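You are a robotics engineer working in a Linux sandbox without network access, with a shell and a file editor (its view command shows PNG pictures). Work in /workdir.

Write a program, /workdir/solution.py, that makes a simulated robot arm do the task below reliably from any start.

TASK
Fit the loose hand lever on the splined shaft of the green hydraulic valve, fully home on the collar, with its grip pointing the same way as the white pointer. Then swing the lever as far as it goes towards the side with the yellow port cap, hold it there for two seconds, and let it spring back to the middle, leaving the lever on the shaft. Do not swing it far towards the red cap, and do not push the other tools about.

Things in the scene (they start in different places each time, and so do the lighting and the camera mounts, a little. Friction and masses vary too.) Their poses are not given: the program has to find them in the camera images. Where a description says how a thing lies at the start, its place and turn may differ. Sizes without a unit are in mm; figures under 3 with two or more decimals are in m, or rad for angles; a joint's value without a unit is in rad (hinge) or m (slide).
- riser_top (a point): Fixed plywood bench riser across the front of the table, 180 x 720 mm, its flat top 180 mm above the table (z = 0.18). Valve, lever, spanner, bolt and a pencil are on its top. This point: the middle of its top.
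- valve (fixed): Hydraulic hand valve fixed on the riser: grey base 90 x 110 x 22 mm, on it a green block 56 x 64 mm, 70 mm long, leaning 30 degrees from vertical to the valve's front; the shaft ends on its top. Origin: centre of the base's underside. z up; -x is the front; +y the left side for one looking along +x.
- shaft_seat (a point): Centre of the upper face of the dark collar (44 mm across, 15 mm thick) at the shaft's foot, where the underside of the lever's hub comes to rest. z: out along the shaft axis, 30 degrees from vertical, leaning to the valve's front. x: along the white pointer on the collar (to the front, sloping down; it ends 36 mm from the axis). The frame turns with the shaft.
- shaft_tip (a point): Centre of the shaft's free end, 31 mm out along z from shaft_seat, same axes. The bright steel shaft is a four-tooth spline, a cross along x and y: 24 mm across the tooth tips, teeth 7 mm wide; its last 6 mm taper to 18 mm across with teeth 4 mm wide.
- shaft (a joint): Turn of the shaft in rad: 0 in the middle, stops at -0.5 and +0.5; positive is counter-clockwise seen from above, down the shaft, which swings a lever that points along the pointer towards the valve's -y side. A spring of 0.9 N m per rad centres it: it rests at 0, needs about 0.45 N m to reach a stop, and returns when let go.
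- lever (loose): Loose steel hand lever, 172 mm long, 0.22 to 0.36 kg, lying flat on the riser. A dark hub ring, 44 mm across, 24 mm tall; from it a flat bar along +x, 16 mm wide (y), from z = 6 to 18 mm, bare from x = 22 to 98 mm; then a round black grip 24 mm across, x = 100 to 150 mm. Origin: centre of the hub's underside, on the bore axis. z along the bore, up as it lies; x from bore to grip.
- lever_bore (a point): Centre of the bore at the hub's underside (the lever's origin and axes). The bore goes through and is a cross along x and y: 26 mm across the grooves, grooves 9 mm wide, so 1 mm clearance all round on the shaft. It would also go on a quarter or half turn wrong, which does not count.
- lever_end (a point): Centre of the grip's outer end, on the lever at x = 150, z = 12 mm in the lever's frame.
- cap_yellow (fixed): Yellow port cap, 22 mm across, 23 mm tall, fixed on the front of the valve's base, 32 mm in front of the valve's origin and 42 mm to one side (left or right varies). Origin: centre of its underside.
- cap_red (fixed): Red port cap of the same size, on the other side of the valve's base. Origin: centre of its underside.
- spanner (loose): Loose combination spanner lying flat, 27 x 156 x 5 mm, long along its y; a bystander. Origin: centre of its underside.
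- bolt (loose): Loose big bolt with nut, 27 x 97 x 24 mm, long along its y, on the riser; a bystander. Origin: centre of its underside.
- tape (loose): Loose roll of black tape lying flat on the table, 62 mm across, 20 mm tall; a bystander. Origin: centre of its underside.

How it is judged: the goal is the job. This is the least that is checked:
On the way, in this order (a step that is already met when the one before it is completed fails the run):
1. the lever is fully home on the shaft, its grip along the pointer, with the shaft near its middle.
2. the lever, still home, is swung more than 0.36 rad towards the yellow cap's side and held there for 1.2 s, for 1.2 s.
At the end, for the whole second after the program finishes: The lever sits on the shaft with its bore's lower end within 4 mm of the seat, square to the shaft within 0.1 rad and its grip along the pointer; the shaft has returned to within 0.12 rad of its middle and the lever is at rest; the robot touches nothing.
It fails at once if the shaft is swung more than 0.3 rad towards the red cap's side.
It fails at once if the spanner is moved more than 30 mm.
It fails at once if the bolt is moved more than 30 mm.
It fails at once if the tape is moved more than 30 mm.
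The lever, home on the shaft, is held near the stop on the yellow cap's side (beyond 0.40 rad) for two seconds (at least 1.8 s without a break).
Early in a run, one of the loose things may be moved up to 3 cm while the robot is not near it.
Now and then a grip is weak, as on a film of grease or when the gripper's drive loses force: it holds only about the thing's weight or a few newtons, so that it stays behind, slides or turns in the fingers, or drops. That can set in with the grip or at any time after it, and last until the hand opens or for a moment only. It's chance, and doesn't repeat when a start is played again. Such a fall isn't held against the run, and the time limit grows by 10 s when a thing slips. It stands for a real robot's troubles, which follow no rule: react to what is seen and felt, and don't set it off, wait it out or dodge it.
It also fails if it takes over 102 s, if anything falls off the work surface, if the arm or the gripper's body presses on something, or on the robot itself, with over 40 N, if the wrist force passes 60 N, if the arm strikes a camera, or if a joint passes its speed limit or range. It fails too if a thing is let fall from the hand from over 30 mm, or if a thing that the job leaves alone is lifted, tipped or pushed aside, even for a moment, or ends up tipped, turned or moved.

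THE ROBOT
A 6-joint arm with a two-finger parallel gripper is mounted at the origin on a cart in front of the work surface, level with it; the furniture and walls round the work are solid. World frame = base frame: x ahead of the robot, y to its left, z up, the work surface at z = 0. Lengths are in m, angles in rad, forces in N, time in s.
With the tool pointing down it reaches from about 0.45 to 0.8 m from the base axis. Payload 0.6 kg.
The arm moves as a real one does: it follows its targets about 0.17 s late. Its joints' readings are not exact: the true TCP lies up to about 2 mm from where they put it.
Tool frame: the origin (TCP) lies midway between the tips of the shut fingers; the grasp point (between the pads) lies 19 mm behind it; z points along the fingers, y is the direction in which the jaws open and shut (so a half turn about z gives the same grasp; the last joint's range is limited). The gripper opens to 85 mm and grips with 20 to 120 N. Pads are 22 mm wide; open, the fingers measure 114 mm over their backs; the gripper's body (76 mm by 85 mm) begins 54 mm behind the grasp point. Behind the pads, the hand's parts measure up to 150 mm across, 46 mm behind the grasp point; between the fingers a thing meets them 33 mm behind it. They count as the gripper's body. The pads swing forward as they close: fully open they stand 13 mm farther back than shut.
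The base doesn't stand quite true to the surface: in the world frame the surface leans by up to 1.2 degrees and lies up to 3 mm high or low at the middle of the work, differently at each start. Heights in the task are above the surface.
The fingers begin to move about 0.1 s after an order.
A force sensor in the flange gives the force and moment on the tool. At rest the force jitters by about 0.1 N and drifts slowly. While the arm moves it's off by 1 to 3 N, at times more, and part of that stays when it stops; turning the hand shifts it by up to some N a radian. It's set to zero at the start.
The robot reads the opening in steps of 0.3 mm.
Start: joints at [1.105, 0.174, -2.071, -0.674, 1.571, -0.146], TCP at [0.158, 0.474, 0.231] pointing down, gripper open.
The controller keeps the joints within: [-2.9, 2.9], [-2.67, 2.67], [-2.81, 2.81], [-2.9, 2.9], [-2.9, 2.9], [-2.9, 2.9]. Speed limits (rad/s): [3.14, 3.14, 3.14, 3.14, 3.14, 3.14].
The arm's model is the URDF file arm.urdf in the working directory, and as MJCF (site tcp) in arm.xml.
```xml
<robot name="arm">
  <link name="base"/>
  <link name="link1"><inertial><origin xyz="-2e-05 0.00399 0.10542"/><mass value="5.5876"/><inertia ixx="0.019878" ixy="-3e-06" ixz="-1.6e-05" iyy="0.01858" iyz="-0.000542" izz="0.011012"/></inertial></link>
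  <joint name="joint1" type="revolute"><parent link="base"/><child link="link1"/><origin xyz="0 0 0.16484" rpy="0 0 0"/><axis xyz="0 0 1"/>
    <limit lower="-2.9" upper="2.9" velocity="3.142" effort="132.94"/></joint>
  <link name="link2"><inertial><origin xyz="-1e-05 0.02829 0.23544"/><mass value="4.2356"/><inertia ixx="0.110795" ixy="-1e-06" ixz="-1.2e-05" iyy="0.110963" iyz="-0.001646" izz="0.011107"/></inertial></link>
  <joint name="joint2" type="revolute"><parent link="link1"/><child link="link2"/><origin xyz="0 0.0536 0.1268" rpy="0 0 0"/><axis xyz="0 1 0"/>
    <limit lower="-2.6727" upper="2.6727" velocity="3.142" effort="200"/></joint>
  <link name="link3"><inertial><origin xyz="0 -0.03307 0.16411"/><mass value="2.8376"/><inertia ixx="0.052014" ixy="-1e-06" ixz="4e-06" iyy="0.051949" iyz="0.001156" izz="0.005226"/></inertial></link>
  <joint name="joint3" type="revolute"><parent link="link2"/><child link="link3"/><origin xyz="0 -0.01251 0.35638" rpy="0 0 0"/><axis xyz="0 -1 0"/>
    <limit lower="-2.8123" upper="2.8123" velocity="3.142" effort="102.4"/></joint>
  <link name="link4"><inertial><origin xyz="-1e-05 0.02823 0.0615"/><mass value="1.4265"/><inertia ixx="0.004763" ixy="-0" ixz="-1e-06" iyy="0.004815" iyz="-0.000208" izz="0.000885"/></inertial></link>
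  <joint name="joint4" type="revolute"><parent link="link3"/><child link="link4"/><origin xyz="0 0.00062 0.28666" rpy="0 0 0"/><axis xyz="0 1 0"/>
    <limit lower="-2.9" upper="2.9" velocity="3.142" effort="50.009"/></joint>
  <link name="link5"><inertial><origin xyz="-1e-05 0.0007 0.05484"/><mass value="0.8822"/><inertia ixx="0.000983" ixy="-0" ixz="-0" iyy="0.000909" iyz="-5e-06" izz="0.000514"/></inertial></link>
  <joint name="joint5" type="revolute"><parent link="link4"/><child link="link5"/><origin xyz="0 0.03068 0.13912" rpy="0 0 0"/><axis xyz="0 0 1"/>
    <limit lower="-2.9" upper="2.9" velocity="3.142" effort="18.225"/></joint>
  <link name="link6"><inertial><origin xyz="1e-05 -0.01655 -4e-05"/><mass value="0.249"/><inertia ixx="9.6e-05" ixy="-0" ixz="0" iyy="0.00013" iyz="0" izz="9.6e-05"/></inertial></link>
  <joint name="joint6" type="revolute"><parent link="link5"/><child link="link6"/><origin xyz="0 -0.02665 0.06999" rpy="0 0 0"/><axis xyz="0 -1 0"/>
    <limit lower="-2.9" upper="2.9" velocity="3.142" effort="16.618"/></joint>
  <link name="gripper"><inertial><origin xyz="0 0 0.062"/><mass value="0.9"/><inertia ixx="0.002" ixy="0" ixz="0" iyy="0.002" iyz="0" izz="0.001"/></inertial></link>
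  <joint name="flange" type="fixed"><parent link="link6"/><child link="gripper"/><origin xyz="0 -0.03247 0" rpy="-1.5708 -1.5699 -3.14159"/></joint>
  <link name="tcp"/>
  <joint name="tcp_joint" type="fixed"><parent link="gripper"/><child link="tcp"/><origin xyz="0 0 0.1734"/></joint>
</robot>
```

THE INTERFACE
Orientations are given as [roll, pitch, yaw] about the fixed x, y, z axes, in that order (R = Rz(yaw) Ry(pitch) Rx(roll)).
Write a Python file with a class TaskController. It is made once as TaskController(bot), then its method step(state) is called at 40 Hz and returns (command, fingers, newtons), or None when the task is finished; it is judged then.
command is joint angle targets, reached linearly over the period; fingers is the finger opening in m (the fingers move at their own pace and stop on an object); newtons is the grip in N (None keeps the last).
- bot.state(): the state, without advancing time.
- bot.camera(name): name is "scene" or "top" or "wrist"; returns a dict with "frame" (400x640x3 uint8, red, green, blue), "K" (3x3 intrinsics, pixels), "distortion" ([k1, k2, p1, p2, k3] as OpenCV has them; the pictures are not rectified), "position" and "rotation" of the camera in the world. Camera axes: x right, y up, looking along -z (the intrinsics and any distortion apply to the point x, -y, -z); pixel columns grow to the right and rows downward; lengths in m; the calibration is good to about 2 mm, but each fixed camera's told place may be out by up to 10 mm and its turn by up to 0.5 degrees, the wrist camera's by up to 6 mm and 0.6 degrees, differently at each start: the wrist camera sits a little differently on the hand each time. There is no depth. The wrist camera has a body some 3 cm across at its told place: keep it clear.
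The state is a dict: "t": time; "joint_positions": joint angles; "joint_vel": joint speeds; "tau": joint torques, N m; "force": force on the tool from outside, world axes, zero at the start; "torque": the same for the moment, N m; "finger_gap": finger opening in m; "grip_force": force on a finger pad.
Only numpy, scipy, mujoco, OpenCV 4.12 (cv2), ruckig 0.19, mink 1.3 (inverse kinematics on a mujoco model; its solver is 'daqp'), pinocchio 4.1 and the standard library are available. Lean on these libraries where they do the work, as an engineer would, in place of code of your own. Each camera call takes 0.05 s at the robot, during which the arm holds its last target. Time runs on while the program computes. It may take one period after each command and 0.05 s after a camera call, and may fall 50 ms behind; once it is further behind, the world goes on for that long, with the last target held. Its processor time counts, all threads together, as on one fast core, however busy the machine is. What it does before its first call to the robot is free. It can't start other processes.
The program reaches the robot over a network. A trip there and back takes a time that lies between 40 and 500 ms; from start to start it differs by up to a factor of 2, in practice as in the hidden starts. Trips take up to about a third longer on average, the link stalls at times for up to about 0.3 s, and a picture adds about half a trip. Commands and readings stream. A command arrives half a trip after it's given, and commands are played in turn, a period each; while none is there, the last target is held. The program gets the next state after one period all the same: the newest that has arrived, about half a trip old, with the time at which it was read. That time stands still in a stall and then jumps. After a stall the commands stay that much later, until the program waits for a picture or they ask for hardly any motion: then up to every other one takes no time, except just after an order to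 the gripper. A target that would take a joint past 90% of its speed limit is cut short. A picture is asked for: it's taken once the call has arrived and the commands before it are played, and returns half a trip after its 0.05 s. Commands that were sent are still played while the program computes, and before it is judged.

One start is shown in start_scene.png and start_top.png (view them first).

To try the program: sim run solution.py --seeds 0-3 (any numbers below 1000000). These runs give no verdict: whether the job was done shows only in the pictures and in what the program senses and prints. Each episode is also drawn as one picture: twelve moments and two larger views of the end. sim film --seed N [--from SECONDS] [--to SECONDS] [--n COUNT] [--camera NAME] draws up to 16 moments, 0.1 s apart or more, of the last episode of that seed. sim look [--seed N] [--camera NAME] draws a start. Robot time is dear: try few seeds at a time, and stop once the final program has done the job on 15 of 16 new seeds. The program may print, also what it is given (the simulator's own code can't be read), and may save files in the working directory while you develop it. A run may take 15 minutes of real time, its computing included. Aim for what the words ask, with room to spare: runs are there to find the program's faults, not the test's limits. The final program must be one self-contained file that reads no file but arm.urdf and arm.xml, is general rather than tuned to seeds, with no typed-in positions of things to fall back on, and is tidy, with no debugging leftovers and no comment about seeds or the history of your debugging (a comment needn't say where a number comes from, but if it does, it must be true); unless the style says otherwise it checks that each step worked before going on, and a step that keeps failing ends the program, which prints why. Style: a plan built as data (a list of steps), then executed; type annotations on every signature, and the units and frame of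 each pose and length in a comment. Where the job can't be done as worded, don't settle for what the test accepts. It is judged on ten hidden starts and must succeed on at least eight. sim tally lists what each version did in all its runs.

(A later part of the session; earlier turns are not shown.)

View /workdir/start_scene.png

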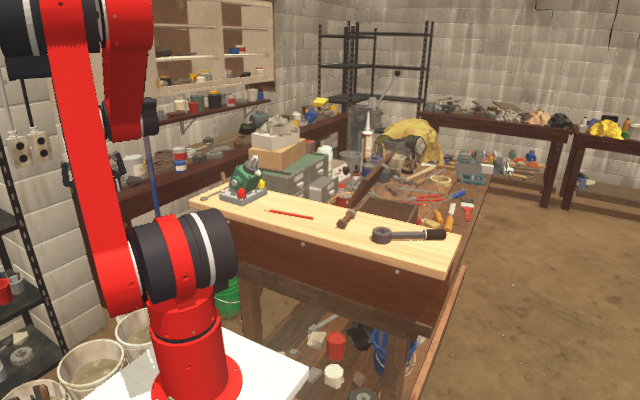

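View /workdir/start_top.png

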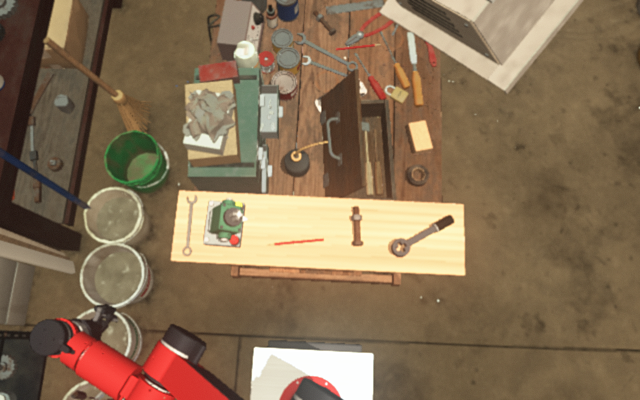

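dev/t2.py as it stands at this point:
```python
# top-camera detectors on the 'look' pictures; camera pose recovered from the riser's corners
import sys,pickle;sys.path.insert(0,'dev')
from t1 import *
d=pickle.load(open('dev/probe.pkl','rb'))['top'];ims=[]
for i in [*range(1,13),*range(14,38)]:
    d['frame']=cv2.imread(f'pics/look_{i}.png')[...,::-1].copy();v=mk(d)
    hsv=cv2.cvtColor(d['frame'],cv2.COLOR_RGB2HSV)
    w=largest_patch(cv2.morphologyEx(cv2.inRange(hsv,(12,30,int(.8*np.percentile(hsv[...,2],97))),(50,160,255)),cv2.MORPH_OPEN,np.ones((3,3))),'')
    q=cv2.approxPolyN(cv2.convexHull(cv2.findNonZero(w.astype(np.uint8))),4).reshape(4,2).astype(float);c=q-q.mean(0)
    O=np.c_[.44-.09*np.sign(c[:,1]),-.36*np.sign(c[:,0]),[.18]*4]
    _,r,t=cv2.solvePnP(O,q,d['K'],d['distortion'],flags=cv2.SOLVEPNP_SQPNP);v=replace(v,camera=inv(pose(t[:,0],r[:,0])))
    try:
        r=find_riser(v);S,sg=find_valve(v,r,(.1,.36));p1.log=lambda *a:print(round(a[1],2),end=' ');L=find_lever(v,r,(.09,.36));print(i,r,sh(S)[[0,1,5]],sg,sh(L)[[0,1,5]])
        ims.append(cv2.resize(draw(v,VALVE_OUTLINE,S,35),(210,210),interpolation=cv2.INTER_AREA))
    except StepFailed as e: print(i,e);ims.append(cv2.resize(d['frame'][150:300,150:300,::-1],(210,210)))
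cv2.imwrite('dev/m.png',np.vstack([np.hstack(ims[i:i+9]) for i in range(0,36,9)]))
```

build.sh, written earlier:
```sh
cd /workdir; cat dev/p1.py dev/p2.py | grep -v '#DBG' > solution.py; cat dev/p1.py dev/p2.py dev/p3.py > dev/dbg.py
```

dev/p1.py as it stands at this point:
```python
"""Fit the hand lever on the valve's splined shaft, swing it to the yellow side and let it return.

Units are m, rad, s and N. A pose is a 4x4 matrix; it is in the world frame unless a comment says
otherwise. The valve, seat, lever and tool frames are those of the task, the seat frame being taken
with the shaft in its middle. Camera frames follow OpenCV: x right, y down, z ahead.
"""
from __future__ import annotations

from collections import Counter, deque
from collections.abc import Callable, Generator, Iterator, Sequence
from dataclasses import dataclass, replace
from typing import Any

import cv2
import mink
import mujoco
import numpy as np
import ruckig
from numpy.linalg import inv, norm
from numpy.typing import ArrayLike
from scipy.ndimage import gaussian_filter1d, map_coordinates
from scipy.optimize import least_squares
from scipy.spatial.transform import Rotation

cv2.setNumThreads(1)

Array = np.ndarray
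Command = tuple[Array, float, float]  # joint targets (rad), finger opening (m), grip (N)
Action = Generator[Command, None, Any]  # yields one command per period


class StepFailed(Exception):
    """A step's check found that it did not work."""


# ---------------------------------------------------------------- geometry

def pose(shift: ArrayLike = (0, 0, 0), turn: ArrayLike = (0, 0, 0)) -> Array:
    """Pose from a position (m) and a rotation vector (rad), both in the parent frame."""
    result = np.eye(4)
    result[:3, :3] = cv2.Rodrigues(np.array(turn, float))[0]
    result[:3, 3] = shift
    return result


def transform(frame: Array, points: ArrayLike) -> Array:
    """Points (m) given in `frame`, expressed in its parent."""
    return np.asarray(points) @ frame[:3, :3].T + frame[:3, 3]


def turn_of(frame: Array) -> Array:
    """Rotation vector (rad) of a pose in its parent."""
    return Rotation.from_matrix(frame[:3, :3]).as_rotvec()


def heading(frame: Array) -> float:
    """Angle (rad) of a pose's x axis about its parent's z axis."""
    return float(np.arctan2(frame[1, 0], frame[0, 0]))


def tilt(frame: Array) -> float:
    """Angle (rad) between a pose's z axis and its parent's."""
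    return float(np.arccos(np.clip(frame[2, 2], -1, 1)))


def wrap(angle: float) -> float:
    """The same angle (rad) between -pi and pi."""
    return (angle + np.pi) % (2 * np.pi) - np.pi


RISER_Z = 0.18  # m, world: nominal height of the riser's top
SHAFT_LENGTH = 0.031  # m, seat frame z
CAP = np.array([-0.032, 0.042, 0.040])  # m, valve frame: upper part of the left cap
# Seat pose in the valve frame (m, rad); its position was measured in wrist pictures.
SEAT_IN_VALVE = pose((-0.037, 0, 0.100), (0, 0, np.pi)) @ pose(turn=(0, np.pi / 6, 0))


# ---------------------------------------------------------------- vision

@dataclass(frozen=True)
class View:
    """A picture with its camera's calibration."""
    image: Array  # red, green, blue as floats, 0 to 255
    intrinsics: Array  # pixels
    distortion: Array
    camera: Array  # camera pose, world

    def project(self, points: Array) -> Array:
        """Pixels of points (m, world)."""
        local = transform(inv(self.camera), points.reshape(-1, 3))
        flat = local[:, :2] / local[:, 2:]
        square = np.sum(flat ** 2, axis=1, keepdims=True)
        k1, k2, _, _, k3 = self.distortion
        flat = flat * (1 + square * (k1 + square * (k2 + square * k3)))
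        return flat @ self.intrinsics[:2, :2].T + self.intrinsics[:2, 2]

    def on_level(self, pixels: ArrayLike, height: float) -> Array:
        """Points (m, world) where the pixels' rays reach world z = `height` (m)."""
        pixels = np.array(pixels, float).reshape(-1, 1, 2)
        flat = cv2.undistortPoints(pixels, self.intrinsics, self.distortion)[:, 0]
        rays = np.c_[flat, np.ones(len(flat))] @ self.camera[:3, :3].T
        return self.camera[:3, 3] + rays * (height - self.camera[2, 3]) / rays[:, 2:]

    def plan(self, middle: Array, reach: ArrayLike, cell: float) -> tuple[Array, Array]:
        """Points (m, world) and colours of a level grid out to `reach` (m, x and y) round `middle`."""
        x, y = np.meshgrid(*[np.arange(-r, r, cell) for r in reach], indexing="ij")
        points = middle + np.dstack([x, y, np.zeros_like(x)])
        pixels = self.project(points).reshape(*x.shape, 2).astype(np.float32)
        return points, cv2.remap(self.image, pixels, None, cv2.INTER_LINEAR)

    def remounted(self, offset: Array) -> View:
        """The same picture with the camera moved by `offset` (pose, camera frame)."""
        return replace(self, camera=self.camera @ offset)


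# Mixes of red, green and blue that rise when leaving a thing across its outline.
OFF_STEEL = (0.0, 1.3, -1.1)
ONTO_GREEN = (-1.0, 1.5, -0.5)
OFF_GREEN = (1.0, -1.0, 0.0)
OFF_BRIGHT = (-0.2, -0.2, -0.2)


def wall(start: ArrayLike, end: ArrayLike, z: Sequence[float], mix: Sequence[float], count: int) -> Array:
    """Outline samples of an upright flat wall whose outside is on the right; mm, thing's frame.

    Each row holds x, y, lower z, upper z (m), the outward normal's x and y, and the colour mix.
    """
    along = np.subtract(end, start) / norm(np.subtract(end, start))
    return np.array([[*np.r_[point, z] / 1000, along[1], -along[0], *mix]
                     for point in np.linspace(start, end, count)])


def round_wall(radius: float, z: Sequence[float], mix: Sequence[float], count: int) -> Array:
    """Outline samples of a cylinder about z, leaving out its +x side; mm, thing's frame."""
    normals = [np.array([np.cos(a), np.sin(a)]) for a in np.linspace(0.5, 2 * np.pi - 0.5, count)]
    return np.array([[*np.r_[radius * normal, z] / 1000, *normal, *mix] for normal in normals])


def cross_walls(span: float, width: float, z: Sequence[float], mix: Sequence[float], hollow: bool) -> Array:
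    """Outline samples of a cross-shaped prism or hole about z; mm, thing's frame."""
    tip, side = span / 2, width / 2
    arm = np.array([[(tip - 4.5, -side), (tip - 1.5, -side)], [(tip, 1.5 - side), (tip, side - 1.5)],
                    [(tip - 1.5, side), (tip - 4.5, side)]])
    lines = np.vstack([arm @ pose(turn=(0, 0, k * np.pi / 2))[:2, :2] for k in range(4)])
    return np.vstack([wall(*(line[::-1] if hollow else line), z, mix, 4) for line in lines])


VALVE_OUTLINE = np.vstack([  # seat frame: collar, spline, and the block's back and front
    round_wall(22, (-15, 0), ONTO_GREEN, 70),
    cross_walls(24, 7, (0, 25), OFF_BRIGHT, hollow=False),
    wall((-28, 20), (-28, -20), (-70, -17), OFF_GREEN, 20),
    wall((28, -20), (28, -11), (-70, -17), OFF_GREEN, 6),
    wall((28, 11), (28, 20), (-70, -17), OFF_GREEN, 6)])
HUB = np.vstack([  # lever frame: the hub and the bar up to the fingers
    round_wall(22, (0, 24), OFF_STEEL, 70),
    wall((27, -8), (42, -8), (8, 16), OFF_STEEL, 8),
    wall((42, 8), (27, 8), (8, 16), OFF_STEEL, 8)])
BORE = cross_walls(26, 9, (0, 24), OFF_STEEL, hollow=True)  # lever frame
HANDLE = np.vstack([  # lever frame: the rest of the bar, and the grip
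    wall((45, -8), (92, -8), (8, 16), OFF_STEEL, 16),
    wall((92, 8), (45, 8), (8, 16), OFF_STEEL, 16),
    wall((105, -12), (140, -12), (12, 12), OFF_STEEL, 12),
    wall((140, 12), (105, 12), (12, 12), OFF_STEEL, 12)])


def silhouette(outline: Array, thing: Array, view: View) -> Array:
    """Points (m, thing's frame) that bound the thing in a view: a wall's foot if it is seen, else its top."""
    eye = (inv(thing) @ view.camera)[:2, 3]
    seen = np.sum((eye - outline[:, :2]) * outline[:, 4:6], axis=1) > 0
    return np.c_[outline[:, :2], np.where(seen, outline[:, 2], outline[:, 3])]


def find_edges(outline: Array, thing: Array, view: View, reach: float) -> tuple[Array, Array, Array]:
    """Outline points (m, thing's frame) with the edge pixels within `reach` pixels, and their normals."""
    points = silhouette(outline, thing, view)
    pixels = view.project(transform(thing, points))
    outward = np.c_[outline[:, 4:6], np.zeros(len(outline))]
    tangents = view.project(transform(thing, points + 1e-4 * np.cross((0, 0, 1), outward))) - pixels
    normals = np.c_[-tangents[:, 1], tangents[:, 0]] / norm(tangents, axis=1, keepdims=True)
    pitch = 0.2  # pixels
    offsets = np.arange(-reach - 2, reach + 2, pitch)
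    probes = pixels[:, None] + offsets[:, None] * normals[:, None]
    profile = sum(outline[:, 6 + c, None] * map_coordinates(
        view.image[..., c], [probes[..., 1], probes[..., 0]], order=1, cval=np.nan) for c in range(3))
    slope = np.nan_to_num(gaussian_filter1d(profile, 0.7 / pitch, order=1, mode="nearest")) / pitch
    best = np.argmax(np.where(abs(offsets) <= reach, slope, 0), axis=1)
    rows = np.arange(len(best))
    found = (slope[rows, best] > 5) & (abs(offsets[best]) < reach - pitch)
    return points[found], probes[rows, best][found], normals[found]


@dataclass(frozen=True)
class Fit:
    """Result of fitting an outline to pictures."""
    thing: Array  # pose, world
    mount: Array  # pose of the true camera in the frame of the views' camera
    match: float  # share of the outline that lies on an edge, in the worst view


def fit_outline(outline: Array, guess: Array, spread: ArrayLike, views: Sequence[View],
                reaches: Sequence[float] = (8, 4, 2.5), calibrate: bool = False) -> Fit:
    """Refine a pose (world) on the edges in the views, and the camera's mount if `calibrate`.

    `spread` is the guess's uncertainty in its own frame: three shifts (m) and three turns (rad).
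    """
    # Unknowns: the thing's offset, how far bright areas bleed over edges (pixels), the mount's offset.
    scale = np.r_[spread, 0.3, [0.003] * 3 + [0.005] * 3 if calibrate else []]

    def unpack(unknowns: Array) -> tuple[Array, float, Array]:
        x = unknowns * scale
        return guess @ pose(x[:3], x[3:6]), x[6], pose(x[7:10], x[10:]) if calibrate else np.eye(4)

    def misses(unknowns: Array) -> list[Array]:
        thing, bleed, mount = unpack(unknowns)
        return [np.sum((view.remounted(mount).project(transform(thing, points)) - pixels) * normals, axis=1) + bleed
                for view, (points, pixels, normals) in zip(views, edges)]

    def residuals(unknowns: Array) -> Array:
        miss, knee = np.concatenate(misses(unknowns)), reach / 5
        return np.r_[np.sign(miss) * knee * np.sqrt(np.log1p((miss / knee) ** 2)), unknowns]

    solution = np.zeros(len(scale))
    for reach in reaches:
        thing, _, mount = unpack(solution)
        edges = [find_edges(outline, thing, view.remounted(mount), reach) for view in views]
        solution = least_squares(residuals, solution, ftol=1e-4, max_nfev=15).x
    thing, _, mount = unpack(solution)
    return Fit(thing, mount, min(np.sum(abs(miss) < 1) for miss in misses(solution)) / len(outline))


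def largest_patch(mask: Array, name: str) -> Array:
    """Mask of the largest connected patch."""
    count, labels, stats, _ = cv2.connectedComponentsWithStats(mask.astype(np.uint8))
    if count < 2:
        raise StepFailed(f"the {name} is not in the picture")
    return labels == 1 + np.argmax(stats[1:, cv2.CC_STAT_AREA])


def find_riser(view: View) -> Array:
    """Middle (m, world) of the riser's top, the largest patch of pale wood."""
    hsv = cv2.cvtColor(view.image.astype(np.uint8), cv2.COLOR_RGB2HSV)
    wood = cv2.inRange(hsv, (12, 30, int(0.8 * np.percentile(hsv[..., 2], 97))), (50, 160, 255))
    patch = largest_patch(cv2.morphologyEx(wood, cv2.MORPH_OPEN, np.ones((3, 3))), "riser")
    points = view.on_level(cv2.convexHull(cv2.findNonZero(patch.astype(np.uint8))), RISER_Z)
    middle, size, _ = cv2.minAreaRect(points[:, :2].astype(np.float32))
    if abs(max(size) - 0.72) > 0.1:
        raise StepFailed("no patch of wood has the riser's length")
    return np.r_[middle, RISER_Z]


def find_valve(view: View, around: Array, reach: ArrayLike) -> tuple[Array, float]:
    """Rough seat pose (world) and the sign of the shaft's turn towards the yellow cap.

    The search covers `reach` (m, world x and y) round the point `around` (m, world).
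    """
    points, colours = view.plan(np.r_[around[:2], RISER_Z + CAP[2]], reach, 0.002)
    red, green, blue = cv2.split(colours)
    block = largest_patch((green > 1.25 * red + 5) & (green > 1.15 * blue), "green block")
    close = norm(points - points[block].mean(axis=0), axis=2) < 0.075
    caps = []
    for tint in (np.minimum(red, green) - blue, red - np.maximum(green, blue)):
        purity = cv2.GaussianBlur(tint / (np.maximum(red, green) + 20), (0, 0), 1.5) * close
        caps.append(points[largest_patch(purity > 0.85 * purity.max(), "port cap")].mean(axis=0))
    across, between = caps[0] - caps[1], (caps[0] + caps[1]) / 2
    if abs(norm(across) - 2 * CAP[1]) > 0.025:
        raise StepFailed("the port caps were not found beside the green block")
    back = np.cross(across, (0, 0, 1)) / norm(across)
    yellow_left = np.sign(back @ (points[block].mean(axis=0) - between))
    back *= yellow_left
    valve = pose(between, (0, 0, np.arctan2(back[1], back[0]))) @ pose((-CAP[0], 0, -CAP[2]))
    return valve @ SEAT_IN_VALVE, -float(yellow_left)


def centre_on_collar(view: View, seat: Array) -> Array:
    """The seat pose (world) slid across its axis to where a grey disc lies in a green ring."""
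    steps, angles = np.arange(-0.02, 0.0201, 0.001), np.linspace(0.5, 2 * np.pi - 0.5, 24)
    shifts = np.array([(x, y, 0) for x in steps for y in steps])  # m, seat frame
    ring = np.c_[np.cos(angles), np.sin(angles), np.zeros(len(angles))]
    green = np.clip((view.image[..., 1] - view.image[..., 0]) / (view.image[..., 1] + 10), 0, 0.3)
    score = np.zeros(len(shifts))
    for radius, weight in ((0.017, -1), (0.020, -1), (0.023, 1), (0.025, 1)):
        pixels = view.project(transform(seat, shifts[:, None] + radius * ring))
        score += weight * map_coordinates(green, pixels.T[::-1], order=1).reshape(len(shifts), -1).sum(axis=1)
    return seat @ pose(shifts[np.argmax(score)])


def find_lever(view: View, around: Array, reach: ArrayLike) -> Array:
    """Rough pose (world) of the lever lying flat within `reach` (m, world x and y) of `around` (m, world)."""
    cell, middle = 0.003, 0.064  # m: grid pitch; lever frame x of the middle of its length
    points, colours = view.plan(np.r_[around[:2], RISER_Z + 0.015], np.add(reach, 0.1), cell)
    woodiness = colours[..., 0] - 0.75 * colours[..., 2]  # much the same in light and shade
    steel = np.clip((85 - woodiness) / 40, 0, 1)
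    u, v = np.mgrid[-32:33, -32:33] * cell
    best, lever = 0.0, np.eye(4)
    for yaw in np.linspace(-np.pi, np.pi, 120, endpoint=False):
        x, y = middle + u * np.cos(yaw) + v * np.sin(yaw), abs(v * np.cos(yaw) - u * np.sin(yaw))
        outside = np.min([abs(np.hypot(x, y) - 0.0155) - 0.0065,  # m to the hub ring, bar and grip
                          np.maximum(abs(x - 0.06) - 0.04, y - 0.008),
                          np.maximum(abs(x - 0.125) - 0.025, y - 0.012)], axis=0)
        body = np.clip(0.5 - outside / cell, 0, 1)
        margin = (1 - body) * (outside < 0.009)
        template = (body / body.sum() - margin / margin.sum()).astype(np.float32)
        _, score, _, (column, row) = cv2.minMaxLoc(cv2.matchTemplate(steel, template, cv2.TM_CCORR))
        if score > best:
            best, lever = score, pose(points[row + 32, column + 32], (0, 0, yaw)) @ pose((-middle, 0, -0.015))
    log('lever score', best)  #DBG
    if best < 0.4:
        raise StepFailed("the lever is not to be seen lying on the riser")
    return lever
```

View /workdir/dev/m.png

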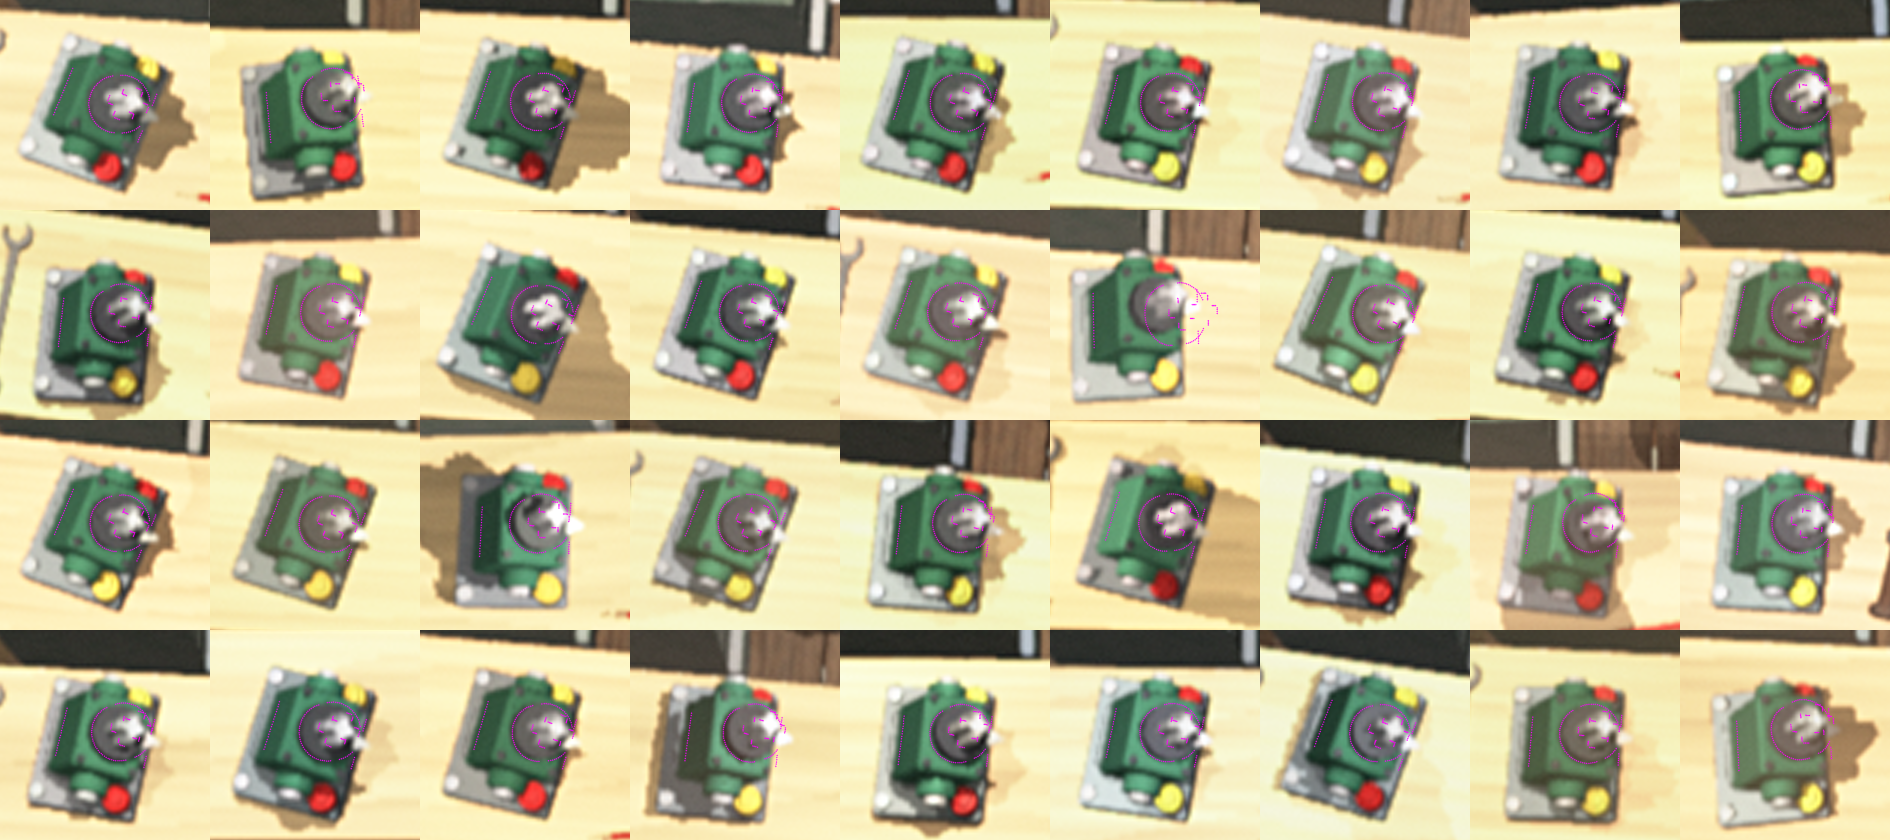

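```bash
cd /workdir; python3 - <<'E'
s=open('dev/p1.py').read()
a=s.index("    block = largest_patch((green");b=s.index("    back = np.cross(across")
s=s[:a]+'''    block = largest_patch((green > 1.15 * red + 5) & (green > 1.1 * blue + 5), "green block")
    allowed = norm(points - points[block].mean(axis=0), axis=2) < 0.07
    caps = []  # m, world: the red one, then the yellow one a cap spacing away from it
    for tint in (red - np.maximum(green, blue), np.minimum(red, green) - blue - 0.5 * abs(red - green)):
        purity = cv2.GaussianBlur(tint / (np.maximum(red, green) + 20), (0, 0), 1.5) * allowed
        caps.append(points[largest_patch(purity > 0.85 * purity.max(), "port cap")].mean(axis=0))
        allowed &= abs(norm(points - caps[0], axis=2) - 2 * CAP[1]) < 0.018
    across, between = caps[1] - caps[0], (caps[0] + caps[1]) / 2
'''+s[b:]
s=s.replace("steel = np.clip((85 - woodiness) / 40, 0, 1)","steel = np.clip((90 - woodiness) / 35, 0, 1)")
open('dev/p1.py','w').write(s)
E
sh dev/build.sh; python3 dev/t2.py | awk '{printf "%s\n",$0}' | sed 's/\[ *0.44[^]]*\]//' | paste - - ; sim run dev/dbg.py --seeds 0
```

```text
0.79 1  [ 437.92  196.35 -105.25] 1.0 [ 444.84 -177.41  -87.  ]	0.81 2  [453.79 144.66 -81.54] 1.0 [431.07 -97.87 -66.  ]
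0.8 3  [ 434.71  177.61 -102.83] 1.0 [ 484.44 -182.22   90.  ]	0.78 4  [466.36 173.08 -90.85] 1.0 [ 422.28 -160.47  -69.  ]
0.81 5  [ 440.29  158.58 -104.25] 1.0 [ 439.75 -271.51   93.  ]	0.84 6  [421.12 199.76 -98.83] -1.0 [ 436.73 -110.64  -96.  ]
0.8 7  [445.25 124.71 -95.81] -1.0 [ 405.75 -294.83   48.  ]	0.84 8  [ 434.8   198.85 -100.51] 1.0 [ 410.19 -259.26   63.  ]
0.8 9  [459.22 191.54 -85.55] -1.0 [ 495.6  -150.03 -120.  ]	0.83 10  [426.31 209.47 -84.82] -1.0 [ 436.7  -241.34   93.  ]
0.75 11  [ 447.99  174.09 -101.94] 1.0 [ 421.81 -153.48  -69.  ]	0.81 12  [ 422.52  177.19 -106.01] -1.0 [ 398.01 -189.07  -93.  ]
0.84 14  [ 441.73  183.45 -101.17] 1.0 [ 440.82 -109.36  -78.  ]	0.76 15  [441.18 203.32 -98.78] 1.0 [ 456.47 -112.03  -84.  ]
0.8 16  [476.51 149.48 -85.88] -1.0 [ 460.09 -117.53 -120.  ]	0.83 17  [ 447.09  111.6  -105.11] -1.0 [ 407.41 -275.22   75.  ]
0.84 18  [427.55 183.03 -96.99] 1.0 [ 469.79 -220.59   96.  ]	0.73 19  [456.15 213.43 -96.69] -1.0 [435.38 -85.82 -75.  ]
0.79 20  [ 442.99  176.1  -103.85] -1.0 [ 463.98 -280.06   99.  ]	0.84 21  [ 429.2   174.32 -104.75] -1.0 [ 468.8  -198.32  -84.  ]
0.75 22  [437.18 170.73 -91.86] -1.0 [ 480.05 -280.1    81.  ]	0.85 23  [ 438.16  197.78 -103.68] -1.0 [ 434.89 -170.72 -105.  ]
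0.82 24  [465.45 117.8  -88.62] -1.0 [ 431.77 -284.16   72.  ]	0.81 25  [ 424.14  199.   -102.09] 1.0 [ 481.36 -183.05  -96.  ]
0.8 26  [456.31 187.47 -92.25] 1.0 [ 429.04 -124.21 -117.  ]	0.77 27  [457.87 105.64 -95.77] 1.0 [ 408.38 -163.97  -75.  ]
0.78 28  [451.42 164.35 -87.63] -1.0 [ 460.7  -217.39   96.  ]	0.82 29  [453.6  199.67 -97.51] 1.0 [ 449.02 -146.13  -75.  ]
0.84 30  [ 417.04  181.75 -104.44] 1.0 [ 485.98 -156.97 -111.  ]	0.79 31  [438.52 152.47 -99.08] 1.0 [ 392.81 -200.87  -60.  ]
0.83 32  [462.04 111.29 -91.15] -1.0 [ 441.11 -173.57 -114.  ]	0.83 33  [444.22 174.74 -93.7 ] 1.0 [ 390.95 -298.84   84.  ]
0.85 34  [455.26 186.27 -97.6 ] -1.0 [ 415.29 -195.48  -84.  ]	0.81 35  [453.36 190.84 -99.08] 1.0 [ 469.67 -147.17  -90.  ]
0.78 36  [441.16 198.81 -88.51] -1.0 [ 483.04 -277.    111.  ]	0.72 37  [438.51 173.97 -82.56] -1.0 [ 450.77 -319.13   84.  ]
seed 0: ran (49.53 s, 0.29 s of it while the program computed)
  peaks (forces smoothed over 0.04 s; joint_speed as a share of its limit): {'wrist_N': 15.38, 'joint_speed': 0.52}
  printed:
    0.0 == survey 
    0.3 [ 0.44 -0.    0.18] [ 440.37  195.89  280.      0.     30.   -106.01] 1.0
    0.3 == measure valve 
    4.2 [ 429.75  193.68  280.      0.     30.   -104.47] 1.0 [ 431.21  195.96  283.3    -0.46   30.06 -104.95] 0.9
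    10.8 valve [ 430.84  197.47  287.4     0.02   30.2  -104.92] [-4.14 -1.76 -2.65  0.16  0.67  0.16] 0.7533
    10.8 == locate lever 
    13.0 lever score 0.6958
    16.3 lever score 0.7966
    16.3 lever [ 444.29 -193.91  181.06   -0.19    1.89  -87.54] 0.9842
    18.5 lever [ 444.53 -194.8   182.28   -0.1     0.26  -87.58] 0.9842
    18.5 == pick lever 
    22.0 grip 0.013 101.4181 [-0.08  0.83  1.37]
    24.1 hold [ 0.35 -0.12 -1.36  0.03 -0.51  0.12] 0.9254
    24.1 == carry lever 
    26.6 == align lever 
    29.2 hold [ 0.36 -0.07 -1.26  0.   -0.59  0.14] 0.7687
    29.2 align [-0.3   0.03 -0.01 -0.   -0.   -0.  ] 0.84
    30.8 == push home 
    34.9 pushed [ 0. -0. -2.] [ 1.66 -2.17  7.41] [-0.05  0.7   1.11  0.15 -0.02  0.05]
    36.6 hold [ 0.44  0.04 -0.46  0.   -0.55  0.03] 0.8605
    36.6 home [ 0.05  0.18  1.97  0.01  0.04 -0.1 ] [1.44 1.08 5.98]
    36.6 == swing and hold 
    40.7 held 0.57 0.557 0.6495
    40.7 == let spring back 
    43.1 == inspect 
    48.0 on shaft [-0.62  0.65  3.98 -0.29  5.29  0.7 ] 0.669
    Done: the lever is fitted, was held at the yellow stop and is back in the middle.
    dev/run_b90f7a47.pkl
    peak push home 35.3917 [ -9.25 -11.57  10.47]
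seed 0 drawn, picture: /workdir/pics/film_5_0.png
1 run
```

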